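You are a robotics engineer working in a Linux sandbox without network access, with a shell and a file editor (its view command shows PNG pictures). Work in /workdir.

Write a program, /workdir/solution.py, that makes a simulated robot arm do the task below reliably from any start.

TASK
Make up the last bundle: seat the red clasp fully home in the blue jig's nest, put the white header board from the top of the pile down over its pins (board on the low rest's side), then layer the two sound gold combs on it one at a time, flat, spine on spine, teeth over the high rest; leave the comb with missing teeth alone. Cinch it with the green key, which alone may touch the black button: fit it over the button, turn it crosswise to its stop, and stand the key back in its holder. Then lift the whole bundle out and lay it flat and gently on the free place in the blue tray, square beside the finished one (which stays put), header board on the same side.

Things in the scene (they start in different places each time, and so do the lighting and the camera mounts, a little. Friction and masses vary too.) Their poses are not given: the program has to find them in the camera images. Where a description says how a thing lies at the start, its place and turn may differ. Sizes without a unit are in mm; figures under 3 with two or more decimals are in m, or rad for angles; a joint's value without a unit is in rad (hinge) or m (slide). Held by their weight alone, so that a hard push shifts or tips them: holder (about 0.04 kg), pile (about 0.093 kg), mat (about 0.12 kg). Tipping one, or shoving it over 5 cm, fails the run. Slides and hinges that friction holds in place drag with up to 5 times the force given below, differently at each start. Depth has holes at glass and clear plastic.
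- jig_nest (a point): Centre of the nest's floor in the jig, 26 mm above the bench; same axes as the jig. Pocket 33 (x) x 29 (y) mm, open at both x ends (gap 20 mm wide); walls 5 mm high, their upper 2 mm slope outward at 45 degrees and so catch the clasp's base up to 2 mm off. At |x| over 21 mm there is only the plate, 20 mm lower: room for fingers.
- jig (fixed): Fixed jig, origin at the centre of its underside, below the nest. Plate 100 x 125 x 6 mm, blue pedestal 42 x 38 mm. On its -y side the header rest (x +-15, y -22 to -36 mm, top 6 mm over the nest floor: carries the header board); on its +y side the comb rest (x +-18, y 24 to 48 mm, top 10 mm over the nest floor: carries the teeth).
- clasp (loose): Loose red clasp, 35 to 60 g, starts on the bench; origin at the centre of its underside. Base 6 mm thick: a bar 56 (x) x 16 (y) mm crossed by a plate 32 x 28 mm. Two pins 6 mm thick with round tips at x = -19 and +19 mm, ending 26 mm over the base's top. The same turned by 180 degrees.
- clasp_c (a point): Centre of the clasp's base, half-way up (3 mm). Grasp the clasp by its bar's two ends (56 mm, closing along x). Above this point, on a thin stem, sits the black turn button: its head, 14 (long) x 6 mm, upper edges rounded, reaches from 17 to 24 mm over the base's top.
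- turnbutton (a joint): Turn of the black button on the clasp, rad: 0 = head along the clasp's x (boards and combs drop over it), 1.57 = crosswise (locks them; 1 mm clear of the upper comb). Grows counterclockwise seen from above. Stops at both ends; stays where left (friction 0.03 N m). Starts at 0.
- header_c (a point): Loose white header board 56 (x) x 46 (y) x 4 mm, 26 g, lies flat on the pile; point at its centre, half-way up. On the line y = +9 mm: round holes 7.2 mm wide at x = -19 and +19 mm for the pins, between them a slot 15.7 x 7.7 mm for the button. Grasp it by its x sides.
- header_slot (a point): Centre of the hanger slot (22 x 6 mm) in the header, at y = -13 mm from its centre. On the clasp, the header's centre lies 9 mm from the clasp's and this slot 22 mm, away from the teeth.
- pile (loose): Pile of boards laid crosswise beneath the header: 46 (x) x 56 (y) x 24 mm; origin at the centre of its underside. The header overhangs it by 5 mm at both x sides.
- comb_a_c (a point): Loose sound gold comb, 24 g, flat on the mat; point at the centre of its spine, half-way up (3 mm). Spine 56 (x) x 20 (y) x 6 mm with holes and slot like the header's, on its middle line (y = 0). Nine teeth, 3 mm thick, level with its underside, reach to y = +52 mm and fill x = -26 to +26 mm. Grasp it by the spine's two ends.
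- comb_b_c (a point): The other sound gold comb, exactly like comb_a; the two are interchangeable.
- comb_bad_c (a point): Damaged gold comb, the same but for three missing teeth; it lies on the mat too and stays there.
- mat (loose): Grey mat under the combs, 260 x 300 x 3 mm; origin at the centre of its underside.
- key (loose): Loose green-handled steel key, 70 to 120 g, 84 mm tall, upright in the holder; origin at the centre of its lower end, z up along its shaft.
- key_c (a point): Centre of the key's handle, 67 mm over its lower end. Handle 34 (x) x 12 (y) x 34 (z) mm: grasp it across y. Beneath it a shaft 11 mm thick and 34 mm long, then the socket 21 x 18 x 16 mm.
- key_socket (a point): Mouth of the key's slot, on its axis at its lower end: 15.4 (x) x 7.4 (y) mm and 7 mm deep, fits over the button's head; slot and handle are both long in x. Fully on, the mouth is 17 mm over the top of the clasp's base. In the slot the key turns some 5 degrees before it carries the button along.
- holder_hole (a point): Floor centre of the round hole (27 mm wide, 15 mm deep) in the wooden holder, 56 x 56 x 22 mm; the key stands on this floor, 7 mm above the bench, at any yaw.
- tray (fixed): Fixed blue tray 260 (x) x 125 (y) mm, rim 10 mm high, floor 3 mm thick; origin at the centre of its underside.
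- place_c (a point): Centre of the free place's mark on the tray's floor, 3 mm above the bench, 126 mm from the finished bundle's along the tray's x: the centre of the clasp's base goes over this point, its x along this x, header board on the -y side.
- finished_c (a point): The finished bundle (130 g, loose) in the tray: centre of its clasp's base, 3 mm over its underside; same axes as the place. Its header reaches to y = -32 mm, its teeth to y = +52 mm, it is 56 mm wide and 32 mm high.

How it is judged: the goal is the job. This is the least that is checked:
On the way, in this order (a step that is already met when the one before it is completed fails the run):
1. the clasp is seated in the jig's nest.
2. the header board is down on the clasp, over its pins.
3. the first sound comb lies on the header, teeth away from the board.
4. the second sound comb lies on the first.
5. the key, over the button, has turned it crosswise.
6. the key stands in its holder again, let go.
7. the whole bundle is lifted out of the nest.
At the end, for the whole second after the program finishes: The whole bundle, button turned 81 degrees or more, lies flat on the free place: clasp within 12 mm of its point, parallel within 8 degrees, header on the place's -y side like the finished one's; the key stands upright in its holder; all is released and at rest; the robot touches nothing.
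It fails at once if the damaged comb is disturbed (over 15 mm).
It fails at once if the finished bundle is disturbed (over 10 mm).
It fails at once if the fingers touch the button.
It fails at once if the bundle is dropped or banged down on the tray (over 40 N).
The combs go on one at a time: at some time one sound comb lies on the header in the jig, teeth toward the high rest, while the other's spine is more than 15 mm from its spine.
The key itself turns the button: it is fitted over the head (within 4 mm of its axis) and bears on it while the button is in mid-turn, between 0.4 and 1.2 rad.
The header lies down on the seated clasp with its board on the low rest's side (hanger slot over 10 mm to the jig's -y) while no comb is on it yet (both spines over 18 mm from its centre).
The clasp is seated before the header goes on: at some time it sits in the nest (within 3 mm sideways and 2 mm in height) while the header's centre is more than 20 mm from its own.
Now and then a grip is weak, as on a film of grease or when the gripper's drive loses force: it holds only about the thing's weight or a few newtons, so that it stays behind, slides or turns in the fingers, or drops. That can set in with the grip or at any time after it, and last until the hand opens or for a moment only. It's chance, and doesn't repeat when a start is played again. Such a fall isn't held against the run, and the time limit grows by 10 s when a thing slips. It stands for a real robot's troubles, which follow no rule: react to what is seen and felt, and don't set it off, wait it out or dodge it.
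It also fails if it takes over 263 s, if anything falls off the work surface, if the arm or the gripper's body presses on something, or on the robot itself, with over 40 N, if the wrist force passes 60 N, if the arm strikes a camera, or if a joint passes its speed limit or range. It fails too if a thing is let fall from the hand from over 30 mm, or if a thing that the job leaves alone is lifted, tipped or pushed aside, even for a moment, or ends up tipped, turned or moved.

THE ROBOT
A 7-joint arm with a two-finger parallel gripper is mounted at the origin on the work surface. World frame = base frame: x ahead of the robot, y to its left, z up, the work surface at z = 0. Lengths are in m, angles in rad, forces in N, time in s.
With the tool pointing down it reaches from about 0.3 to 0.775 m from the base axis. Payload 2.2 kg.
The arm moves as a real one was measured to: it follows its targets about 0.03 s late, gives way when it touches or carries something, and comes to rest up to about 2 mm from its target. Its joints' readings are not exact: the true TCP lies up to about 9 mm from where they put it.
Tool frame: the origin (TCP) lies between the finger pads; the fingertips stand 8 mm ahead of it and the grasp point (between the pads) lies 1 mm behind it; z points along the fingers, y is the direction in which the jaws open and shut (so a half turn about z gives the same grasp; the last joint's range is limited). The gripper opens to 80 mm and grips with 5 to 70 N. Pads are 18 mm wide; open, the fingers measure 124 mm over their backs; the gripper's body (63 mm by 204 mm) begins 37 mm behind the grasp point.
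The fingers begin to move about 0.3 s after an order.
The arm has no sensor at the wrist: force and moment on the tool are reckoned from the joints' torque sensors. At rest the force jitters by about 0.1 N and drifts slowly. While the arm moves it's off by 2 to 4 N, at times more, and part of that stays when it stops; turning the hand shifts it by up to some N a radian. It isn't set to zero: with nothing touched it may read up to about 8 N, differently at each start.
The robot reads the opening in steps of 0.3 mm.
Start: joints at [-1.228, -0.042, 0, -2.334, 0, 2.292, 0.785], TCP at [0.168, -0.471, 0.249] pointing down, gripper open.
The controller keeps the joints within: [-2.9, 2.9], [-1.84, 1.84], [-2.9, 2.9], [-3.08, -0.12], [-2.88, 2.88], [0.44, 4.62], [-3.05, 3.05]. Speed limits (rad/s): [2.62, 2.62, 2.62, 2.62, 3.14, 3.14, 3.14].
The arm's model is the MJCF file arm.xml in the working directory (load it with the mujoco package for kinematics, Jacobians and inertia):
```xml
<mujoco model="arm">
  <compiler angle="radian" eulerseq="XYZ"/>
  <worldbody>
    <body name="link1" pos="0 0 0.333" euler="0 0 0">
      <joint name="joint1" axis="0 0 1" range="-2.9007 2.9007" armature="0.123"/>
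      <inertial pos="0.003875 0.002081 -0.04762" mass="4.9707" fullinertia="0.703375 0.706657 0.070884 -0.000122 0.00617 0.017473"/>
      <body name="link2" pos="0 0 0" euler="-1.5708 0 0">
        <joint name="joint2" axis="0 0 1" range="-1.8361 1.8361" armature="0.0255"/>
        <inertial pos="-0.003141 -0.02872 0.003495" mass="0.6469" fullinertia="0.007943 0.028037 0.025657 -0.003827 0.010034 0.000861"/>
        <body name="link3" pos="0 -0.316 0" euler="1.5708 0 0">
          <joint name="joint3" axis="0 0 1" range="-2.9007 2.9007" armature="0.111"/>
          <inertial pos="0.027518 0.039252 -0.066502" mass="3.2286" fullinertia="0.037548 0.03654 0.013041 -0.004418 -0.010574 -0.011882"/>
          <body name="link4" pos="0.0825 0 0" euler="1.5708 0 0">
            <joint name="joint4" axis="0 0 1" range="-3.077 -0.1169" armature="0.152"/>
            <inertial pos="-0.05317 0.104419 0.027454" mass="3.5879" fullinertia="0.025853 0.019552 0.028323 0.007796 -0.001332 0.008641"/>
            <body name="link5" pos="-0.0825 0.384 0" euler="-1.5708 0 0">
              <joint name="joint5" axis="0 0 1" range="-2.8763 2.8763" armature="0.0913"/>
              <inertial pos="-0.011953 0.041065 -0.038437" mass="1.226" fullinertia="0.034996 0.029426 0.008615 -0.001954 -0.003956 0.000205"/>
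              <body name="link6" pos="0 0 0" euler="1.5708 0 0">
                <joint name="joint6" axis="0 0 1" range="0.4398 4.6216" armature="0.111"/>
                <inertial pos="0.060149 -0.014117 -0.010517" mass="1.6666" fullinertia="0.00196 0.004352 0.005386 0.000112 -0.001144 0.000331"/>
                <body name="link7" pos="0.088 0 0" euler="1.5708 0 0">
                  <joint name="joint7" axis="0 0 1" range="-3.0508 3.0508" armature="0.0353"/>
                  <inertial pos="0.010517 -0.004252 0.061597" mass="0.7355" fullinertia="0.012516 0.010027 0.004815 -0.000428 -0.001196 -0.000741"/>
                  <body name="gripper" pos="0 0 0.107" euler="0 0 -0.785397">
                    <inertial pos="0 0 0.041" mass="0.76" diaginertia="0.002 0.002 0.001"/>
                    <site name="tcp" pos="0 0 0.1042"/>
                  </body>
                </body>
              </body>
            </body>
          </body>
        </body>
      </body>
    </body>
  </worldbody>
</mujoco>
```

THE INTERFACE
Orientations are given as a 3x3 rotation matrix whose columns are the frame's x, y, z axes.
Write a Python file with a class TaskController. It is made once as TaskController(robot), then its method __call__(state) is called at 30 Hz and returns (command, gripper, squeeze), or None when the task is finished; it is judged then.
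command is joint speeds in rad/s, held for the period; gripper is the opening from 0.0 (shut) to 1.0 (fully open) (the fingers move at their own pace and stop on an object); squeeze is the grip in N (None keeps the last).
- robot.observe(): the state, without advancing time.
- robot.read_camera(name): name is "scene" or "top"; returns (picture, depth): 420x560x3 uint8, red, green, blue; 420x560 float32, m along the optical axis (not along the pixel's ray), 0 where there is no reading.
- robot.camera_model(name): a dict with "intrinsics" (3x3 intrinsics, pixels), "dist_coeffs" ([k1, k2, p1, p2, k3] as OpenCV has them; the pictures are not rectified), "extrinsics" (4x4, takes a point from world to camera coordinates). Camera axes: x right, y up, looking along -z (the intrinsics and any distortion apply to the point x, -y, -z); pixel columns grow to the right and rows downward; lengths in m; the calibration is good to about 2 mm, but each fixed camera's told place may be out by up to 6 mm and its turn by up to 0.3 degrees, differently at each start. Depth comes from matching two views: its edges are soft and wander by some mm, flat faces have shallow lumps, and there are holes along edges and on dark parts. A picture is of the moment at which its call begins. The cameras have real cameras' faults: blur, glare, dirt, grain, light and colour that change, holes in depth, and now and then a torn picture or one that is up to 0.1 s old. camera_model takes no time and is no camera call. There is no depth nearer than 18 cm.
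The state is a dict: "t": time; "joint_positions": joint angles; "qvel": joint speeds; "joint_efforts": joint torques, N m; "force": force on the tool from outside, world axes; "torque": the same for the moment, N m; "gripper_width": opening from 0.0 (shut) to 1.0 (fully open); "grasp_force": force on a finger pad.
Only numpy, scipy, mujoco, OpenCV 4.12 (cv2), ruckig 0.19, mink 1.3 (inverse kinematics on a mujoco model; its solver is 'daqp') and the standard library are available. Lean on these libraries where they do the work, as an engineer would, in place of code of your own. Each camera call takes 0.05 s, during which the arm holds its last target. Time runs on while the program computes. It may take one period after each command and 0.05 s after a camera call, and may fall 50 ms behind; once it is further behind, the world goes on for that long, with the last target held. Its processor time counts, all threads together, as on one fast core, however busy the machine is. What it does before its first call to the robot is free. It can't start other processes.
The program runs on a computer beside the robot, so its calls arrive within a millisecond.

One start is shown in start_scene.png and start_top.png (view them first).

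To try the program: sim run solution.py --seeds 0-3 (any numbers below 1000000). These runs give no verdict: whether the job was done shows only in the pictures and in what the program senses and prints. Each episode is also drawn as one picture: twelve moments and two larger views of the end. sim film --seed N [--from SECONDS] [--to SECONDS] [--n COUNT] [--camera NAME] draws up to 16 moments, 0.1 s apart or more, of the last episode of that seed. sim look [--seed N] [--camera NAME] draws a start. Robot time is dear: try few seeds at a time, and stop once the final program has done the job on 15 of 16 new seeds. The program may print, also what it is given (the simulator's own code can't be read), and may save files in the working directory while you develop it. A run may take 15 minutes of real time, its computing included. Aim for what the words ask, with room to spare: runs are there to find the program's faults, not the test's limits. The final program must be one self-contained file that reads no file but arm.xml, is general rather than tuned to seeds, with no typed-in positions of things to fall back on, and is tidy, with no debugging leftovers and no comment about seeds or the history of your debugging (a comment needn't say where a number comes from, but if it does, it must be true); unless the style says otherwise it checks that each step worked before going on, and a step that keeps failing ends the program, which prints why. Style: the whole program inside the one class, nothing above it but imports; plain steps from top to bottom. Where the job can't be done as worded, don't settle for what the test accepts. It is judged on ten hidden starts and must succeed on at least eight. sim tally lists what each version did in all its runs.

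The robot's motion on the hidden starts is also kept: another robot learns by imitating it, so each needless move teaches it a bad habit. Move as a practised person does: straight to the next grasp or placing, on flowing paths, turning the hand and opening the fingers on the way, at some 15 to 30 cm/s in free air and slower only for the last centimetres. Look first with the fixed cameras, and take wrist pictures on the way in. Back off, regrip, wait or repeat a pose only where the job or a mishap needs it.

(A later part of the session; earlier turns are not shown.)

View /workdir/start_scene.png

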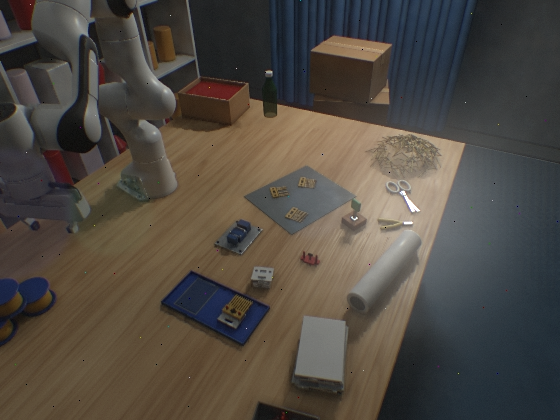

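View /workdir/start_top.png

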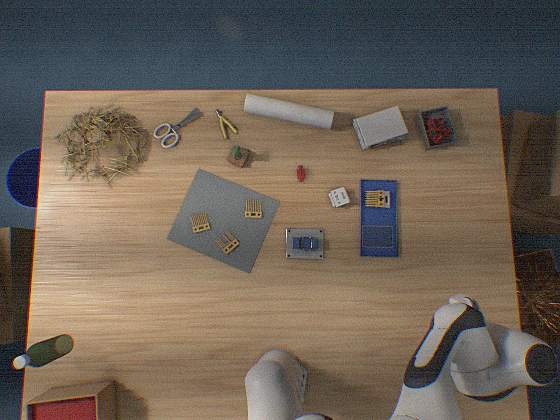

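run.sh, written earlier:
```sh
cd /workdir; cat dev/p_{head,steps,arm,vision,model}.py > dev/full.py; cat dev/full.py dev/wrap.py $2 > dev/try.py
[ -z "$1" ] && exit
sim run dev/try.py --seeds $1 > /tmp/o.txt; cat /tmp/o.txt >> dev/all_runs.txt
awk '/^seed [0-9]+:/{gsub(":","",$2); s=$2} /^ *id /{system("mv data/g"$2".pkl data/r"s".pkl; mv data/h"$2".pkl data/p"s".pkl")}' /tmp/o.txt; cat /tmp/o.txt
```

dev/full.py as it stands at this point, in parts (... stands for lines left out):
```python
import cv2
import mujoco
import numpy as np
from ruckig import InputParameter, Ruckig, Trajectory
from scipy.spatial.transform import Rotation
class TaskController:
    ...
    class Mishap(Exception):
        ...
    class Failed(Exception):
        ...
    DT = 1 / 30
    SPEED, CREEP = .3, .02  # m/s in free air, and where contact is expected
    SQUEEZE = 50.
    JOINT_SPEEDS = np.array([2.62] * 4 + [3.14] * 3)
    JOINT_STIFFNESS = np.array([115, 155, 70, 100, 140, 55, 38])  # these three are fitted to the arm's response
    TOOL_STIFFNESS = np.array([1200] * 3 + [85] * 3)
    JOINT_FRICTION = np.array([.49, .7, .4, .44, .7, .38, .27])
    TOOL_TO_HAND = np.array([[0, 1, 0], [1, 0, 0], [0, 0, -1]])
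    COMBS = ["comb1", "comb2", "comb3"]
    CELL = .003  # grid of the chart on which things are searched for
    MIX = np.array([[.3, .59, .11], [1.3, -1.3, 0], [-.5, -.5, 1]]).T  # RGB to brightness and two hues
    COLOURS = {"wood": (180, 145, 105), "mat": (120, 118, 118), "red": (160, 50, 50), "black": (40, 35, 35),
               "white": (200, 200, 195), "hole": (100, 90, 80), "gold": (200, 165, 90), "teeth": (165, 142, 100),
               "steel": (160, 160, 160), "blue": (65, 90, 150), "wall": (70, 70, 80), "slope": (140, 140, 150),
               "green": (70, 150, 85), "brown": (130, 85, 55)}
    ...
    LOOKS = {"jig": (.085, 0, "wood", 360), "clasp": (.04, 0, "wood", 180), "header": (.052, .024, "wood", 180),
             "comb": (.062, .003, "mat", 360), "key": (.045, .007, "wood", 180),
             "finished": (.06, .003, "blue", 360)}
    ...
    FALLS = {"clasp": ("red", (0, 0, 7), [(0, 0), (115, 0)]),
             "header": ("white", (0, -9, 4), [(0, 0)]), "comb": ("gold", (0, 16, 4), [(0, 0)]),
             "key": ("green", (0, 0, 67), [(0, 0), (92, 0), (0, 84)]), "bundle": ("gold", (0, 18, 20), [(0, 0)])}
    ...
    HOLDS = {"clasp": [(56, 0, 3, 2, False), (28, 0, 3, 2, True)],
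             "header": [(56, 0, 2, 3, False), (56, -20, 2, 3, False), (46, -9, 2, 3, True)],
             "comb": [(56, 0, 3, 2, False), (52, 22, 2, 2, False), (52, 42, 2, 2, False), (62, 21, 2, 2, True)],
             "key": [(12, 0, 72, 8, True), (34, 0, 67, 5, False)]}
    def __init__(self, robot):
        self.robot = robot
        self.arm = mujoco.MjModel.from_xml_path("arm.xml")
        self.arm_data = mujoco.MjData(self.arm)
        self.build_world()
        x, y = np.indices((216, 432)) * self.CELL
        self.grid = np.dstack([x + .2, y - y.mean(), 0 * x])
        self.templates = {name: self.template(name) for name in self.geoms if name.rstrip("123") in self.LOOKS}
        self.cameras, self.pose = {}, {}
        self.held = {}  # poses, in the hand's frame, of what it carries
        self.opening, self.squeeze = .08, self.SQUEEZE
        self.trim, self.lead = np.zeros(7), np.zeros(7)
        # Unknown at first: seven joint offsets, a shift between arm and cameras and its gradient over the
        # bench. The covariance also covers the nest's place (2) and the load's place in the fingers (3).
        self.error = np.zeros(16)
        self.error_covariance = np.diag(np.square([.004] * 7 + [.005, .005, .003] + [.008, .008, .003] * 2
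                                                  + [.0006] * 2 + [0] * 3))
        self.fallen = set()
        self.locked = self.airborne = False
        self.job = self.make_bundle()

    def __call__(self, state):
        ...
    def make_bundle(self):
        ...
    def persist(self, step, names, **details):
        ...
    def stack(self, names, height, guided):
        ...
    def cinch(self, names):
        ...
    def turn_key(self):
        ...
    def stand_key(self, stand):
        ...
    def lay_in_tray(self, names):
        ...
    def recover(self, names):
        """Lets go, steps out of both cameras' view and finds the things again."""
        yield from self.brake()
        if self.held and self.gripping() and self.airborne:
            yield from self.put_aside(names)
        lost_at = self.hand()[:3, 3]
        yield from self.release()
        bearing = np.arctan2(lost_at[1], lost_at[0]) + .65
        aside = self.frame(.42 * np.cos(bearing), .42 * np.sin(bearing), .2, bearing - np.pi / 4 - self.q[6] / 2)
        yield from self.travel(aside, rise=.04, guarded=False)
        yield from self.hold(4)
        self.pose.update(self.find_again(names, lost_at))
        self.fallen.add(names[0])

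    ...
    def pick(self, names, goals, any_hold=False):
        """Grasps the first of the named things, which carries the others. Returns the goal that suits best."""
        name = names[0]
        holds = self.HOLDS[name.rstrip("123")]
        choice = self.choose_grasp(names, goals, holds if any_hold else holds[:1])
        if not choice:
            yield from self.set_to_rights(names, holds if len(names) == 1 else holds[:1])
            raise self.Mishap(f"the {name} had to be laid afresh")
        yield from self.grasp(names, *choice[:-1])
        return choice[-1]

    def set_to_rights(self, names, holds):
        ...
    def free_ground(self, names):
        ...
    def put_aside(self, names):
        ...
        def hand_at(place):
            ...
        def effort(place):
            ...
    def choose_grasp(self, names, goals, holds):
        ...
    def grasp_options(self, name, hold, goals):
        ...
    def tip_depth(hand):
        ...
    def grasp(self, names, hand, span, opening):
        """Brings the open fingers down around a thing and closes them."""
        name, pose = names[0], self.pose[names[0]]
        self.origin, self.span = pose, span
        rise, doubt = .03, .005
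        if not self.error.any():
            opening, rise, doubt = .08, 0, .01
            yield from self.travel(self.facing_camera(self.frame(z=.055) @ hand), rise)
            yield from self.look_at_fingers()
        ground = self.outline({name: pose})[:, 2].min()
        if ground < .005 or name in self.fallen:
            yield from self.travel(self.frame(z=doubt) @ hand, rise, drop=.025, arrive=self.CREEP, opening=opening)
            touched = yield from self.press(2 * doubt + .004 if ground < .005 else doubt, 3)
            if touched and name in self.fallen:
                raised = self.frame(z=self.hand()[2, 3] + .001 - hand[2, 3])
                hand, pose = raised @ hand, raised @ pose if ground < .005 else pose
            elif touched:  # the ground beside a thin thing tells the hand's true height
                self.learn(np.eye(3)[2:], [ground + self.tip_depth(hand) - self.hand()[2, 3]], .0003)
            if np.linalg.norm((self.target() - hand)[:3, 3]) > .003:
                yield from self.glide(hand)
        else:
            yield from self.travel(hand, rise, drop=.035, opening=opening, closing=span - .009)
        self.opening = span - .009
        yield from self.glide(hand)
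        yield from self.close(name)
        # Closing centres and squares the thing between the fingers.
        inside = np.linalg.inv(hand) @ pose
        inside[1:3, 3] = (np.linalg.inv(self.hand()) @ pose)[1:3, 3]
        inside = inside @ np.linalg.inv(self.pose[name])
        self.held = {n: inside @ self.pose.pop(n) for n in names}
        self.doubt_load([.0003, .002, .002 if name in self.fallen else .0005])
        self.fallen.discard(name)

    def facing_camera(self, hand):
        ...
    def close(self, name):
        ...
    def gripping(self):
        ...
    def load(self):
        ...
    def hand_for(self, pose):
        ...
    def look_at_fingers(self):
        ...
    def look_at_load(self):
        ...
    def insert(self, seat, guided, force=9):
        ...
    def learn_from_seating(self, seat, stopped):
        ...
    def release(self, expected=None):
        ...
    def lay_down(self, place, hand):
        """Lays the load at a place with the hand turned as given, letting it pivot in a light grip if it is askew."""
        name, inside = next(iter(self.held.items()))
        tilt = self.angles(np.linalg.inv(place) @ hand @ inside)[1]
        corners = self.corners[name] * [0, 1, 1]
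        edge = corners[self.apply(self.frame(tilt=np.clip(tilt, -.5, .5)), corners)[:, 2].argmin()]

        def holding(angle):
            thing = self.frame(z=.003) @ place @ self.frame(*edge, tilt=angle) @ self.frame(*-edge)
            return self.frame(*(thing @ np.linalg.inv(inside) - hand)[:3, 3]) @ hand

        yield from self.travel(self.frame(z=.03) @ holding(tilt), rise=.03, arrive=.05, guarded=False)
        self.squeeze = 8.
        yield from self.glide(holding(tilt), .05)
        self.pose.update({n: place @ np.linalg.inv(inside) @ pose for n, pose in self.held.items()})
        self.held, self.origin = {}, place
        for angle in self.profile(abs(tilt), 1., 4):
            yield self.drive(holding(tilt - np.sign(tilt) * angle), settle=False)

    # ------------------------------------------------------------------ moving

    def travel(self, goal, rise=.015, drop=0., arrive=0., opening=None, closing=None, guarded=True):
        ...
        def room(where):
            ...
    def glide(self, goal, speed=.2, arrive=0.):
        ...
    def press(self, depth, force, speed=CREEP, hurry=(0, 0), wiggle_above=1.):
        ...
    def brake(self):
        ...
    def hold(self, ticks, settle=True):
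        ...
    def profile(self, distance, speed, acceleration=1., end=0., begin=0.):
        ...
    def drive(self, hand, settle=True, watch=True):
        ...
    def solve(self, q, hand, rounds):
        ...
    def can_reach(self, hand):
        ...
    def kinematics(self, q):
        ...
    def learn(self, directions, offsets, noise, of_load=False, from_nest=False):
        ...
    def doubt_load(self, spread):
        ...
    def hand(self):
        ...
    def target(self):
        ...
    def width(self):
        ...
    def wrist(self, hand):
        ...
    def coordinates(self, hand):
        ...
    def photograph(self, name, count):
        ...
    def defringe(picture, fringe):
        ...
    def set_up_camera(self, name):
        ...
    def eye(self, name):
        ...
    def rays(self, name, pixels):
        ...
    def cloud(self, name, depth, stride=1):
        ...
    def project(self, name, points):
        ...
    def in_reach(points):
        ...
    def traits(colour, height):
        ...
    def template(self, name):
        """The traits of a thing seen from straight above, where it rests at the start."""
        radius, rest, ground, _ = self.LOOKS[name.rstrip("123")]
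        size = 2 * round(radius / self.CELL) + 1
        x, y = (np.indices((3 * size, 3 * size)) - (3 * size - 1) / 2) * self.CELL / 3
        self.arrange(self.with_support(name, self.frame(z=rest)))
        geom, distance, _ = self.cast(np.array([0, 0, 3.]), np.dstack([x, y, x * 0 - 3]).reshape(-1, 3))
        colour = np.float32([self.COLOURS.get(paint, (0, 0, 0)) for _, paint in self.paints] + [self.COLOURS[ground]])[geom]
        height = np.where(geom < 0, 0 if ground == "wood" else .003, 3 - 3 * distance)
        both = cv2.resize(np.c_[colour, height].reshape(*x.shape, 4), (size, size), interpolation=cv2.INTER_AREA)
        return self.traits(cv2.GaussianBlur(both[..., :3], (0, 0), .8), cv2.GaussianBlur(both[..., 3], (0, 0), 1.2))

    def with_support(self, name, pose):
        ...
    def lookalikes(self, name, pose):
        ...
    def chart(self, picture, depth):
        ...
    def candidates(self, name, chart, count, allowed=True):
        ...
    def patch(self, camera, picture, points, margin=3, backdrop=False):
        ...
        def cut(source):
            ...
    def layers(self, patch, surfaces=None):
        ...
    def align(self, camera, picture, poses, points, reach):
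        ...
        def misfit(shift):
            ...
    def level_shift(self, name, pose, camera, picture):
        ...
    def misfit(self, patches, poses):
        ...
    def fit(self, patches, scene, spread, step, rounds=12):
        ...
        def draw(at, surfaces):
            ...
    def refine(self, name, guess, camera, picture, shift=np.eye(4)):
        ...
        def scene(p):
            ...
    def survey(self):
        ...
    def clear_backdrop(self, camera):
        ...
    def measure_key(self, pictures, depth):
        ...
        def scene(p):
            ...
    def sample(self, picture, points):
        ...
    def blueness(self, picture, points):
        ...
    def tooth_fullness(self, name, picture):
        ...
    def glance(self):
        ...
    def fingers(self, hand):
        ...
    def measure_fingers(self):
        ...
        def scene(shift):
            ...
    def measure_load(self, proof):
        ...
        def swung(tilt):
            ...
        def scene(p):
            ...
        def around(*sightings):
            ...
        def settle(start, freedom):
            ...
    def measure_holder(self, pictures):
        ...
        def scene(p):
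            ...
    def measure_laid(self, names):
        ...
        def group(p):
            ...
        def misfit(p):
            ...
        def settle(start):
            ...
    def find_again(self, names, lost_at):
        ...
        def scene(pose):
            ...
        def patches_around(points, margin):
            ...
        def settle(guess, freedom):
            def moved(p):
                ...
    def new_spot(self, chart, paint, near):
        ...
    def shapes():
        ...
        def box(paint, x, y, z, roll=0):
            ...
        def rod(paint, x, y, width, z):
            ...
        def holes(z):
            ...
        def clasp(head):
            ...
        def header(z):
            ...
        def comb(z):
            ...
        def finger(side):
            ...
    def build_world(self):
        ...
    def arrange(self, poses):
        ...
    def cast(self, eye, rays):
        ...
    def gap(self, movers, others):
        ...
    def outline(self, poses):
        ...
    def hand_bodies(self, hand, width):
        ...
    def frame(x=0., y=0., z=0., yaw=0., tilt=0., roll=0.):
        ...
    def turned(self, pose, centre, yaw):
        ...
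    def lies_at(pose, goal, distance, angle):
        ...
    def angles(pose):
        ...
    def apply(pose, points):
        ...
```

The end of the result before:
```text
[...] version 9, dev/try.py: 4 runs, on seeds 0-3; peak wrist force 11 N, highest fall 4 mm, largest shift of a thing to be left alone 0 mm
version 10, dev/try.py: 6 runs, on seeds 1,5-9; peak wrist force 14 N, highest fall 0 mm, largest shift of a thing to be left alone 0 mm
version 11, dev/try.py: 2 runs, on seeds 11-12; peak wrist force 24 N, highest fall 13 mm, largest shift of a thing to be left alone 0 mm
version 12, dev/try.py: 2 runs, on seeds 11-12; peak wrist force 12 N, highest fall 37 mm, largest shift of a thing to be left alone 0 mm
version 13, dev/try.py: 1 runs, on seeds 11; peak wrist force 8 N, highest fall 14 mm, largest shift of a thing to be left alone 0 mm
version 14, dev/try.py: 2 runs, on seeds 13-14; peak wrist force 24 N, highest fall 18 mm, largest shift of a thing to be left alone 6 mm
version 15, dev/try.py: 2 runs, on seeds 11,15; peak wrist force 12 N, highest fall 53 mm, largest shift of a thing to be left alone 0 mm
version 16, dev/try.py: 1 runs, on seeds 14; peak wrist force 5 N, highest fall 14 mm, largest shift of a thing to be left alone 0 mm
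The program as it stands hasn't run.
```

```bash
cd /workdir && python - <<'E'
exec(open('dev/ed.py').read())
S.r('''        yield from self.travel(self.frame(z=.03) @ holding(tilt), rise=.03, arrive=.05, guarded=False)
        self.squeeze = 8.
        yield from self.glide(holding(tilt), .05)
        self.pose.update({n: place @ np.linalg.inv(inside) @ pose for n, pose in self.held.items()})
        self.held, self.origin = {}, place
''','''        yield from self.travel(self.frame(z=.018) @ holding(tilt), rise=.03, drop=.012, arrive=.05, guarded=False)
        self.pose.update({n: place @ np.linalg.inv(inside) @ pose for n, pose in self.held.items()})
        self.held, self.origin, self.squeeze = {}, place, 10.
        yield from self.glide(holding(tilt), .05)
''')
S.r('''        holds = self.HOLDS[name.rstrip("123")]
        choice = self.choose_grasp(names, goals, holds if any_hold else holds[:1])
        if not choice:
            yield from self.set_to_rights(names, holds if len(names) == 1 else holds[:1])
''','''        holds = self.HOLDS[name.rstrip("123")] if len(names) == 1 else self.HOLDS[name][:1]
        tried = self.fallen.get(name, 0) % len(holds)
        choice = not tried and self.choose_grasp(names, goals, holds if any_hold else holds[:1])
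        if not choice:
            yield from self.set_to_rights(names, holds[tried:])
''')
S.r("self.fallen.add(names[0])","self.fallen[names[0]] = self.fallen.get(names[0], -1) + 1")
S.r("self.fallen.discard(name)","self.fallen.pop(name, None)")
S.r("        self.fallen = set()\n","        self.fallen = {}  # things found again after a mishap, and how often the hand has missed them since\n")
V.r('''        colour = np.float32([self.COLOURS.get(paint, (0, 0, 0)) for _, paint in self.paints] + [self.COLOURS[ground]])[geom]
''','''        palette = [self.COLOURS.get(paint, (0, 0, 0)) for _, paint in self.paints] + [self.COLOURS[ground]]
        colour = np.float32(palette)[geom]
''')
E
cat > dev/build.sh <<'E'
cd /workdir; bash dev/run.sh; grep -v '# DEV$' dev/full.py > solution.py
python -m py_compile solution.py; awk 'length>120{print FILENAME": "FNR" long"}' solution.py; python -m pyflakes solution.py 2>/dev/null; wc -l solution.py
E
bash dev/build.sh; grep -n "note" solution.py; sim run solution.py --seeds 100-103
```

```text
1393 solution.py
seed 100: ran (59.9 s, 5.15 s of it while the program computed)
  peaks (forces smoothed over 0.04 s; joint_speed as a share of its limit): {'wrist_N': 13.36, 'joint_speed': 0.54}
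  printed:
    At 53.2 s the bundle does not lie square on its place; looking again.
    The bundle lies in the tray after 56.2 s.
seed 101: ran (69.84 s, 8.84 s of it while the program computed)
  peaks (forces smoothed over 0.04 s; joint_speed as a share of its limit): {'wrist_N': 12.86, 'joint_speed': 0.64}
  printed:
    At 13.9 s the header slipped in the fingers; looking again.
    At 62.7 s the bundle does not lie square on its place; looking again.
    The bundle lies in the tray after 65.8 s.
seed 102: ran (52.45 s, 2.65 s of it while the program computed)
  peaks (forces smoothed over 0.04 s; joint_speed as a share of its limit): {'wrist_N': 12.76, 'joint_speed': 0.63}
  printed:
    The bundle lies in the tray after 50.7 s.
seed 103: ran (55.06 s, 3.16 s of it while the program computed)
  peaks (forces smoothed over 0.04 s; joint_speed as a share of its limit): {'wrist_N': 13.07, 'joint_speed': 0.63}
  printed:
    The bundle lies in the tray after 53.3 s.
seed 100 drawn, picture: /workdir/pics/film_44_100.png
seed 101 drawn, picture: /workdir/pics/film_44_101.png
seed 102 drawn, picture: /workdir/pics/film_44_102.png
seed 103 drawn, picture: /workdir/pics/film_44_103.png
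4 run
```

View /workdir/pics/film_44_100.png

View /workdir/pics/film_44_101.png

```bash
cd /workdir && grep -h "laid" dev/all_runs.txt | grep -v afresh; cat dev/lib.py dev/snaps.py dev/fits.py
```

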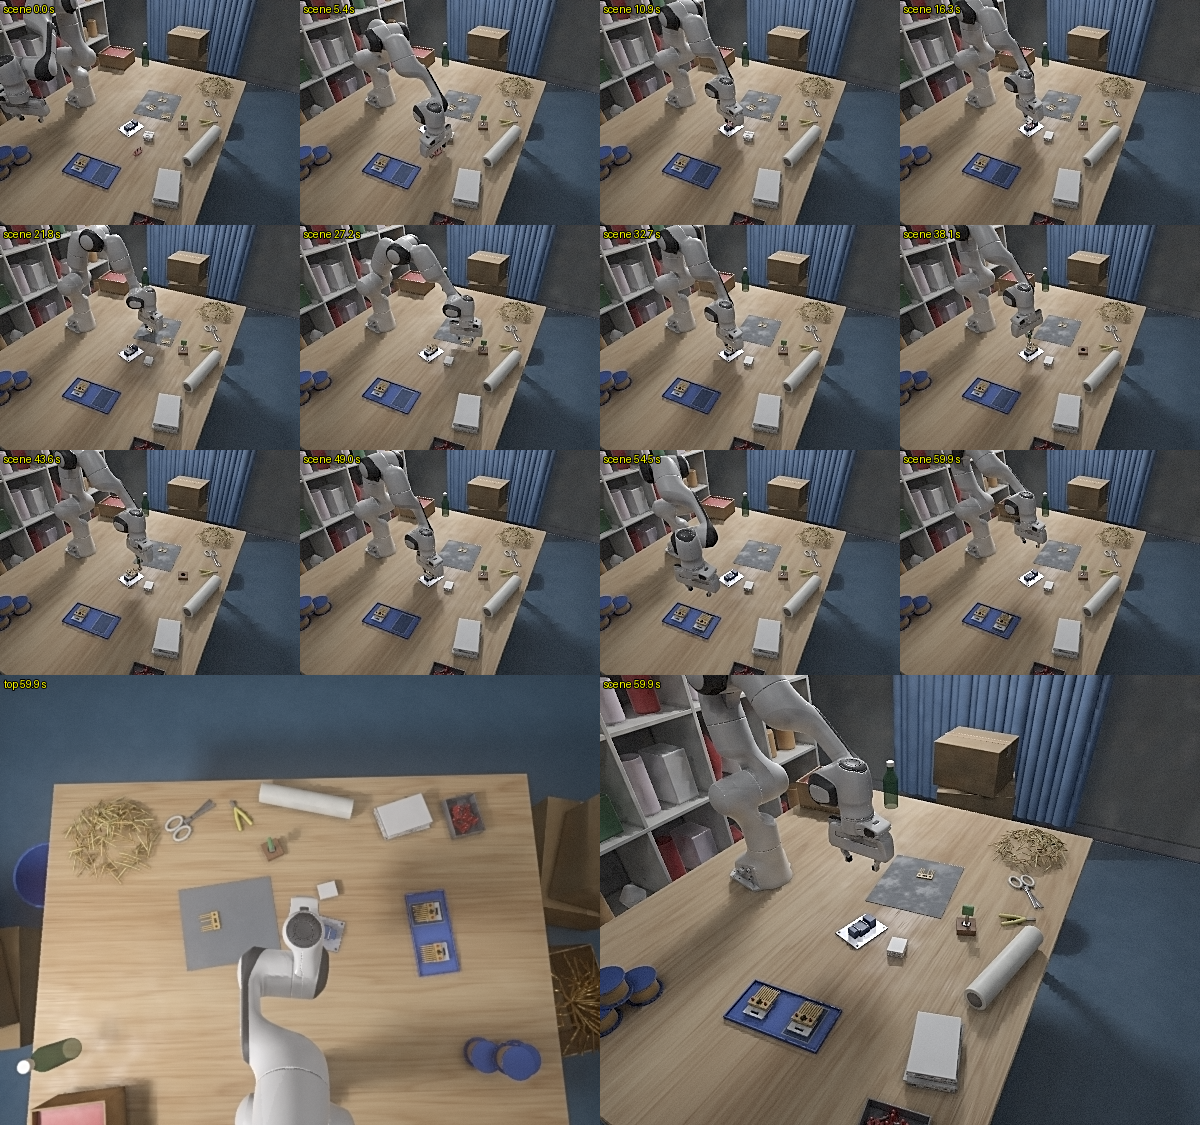

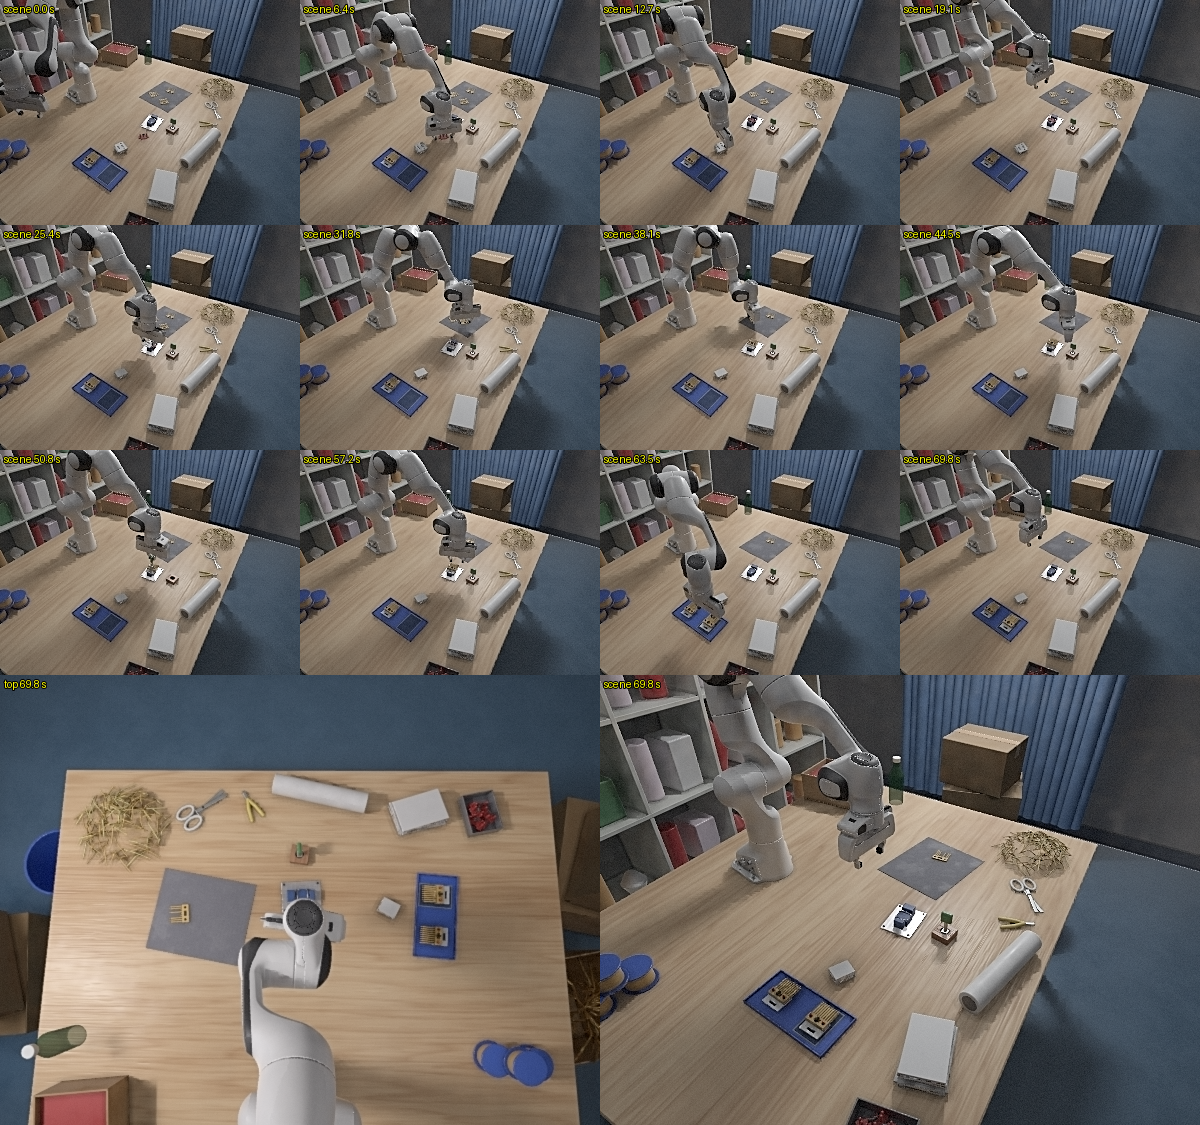

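```text
    56.97 laid [-1.05 -5.16 -0.  ] [ 1.59 -3.34]
    56.03 laid [ 1.43 -1.83 -0.  ] [ 2.43 -2.42]
    53.81 laid [-0.71 -2.08  0.  ] [ 1.41 -4.28]
    53.06 laid [-0.6  -7.36  0.  ] [ 0.27 -1.34]
    52.23 laid [ 0.71 -1.73 -0.  ] [ 0.5  -4.32]
    51.99 laid [0.98 0.83 0.  ] [ 1.11 -1.64]
    126.46 laid [-0.1  1.7  0. ] [ 0.33 -2.56] 0.1141
    At 126.5 s the bundle is not where it was laid; looking again.
    122.29 laid [-0.46 -0.28 -0.  ] [ 0.39 -1.61] 0.9444
import os;os.environ['OMP_NUM_THREADS']=os.environ['OPENBLAS_NUM_THREADS']='1'
import pickle,time,sys
exec(''.join(open('dev/%s.py'%n).read() for n in ('p_head','p_steps','p_arm','p_vision','p_model','wrap')))
cv2.setNumThreads(1)
class R:
    def __init__(s,d): s.d=d;s.i=0
    def camera_model(s,c): return s.d[c+'_m']
    def read_camera(s,c): s.i+=1; return s.d[c][s.i%8]
def show(p,S=150):
    o=[]
    for k in ('colour','model'):
        im=np.zeros((max(p['mask'].shape),)*2+(3,)); im[:p['mask'].shape[0],:p['mask'].shape[1]][p['mask']]=p[k]@np.linalg.inv(TaskController.MIX)
        o.append(cv2.resize(np.clip(im[...,::-1]*1.2,0,255).astype('u1'),(S,S),interpolation=cv2.INTER_CUBIC))
    return np.vstack(o)
def sheet(rows,f='pics/a.png'):
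    rows=[np.hstack(r) for r in rows if len(r)];W=max(r.shape[1] for r in rows)
    cv2.imwrite(f,np.vstack([np.pad(r,((0,0),(0,W-r.shape[1]),(0,0))) for r in rows]))
load=lambda f:pickle.load(open('data/%s.pkl'%f,'rb'))
from lib import *
L=[]
for s in sys.argv[2:]:
  d=load('r'+s);c=TaskController(None);c.cameras=d['cams']
  for tag,t,v in [e for e in d['ev'] if len(e)==3 and isinstance(e[2],dict) and 'pic' in e[2]]:
    if not eval(sys.argv[1]): continue
    p=v['hand']@next(iter(v['held'].values()),np.eye(4));u=c.project('scene',p[:3,3])[0]
    im=cv2.resize(np.clip(cv2.getRectSubPix(v['pic'].clip(0,255).astype('u1'),(50,50),tuple(u.round()+.5))[...,::-1]*1.4,0,255).astype('u1'),(400,400),interpolation=cv2.INTER_CUBIC)
    L.append(cv2.putText(im,'%s %s %.1f'%(s,tag,t),(4,16),0,.6,(0,255,255)))
sheet([L[i:i+5] for i in range(0,len(L),5)])
from lib import *
rows=[]
for s in sys.argv[1:]:
    L=[show(p,230) for e in load('r'+s)['ev'] if e[0]=='fit' and e[1]>0 for p in e[2]]
    rows+=[L[i:i+8] for i in range(0,len(L),8)]
sheet(rows)
```

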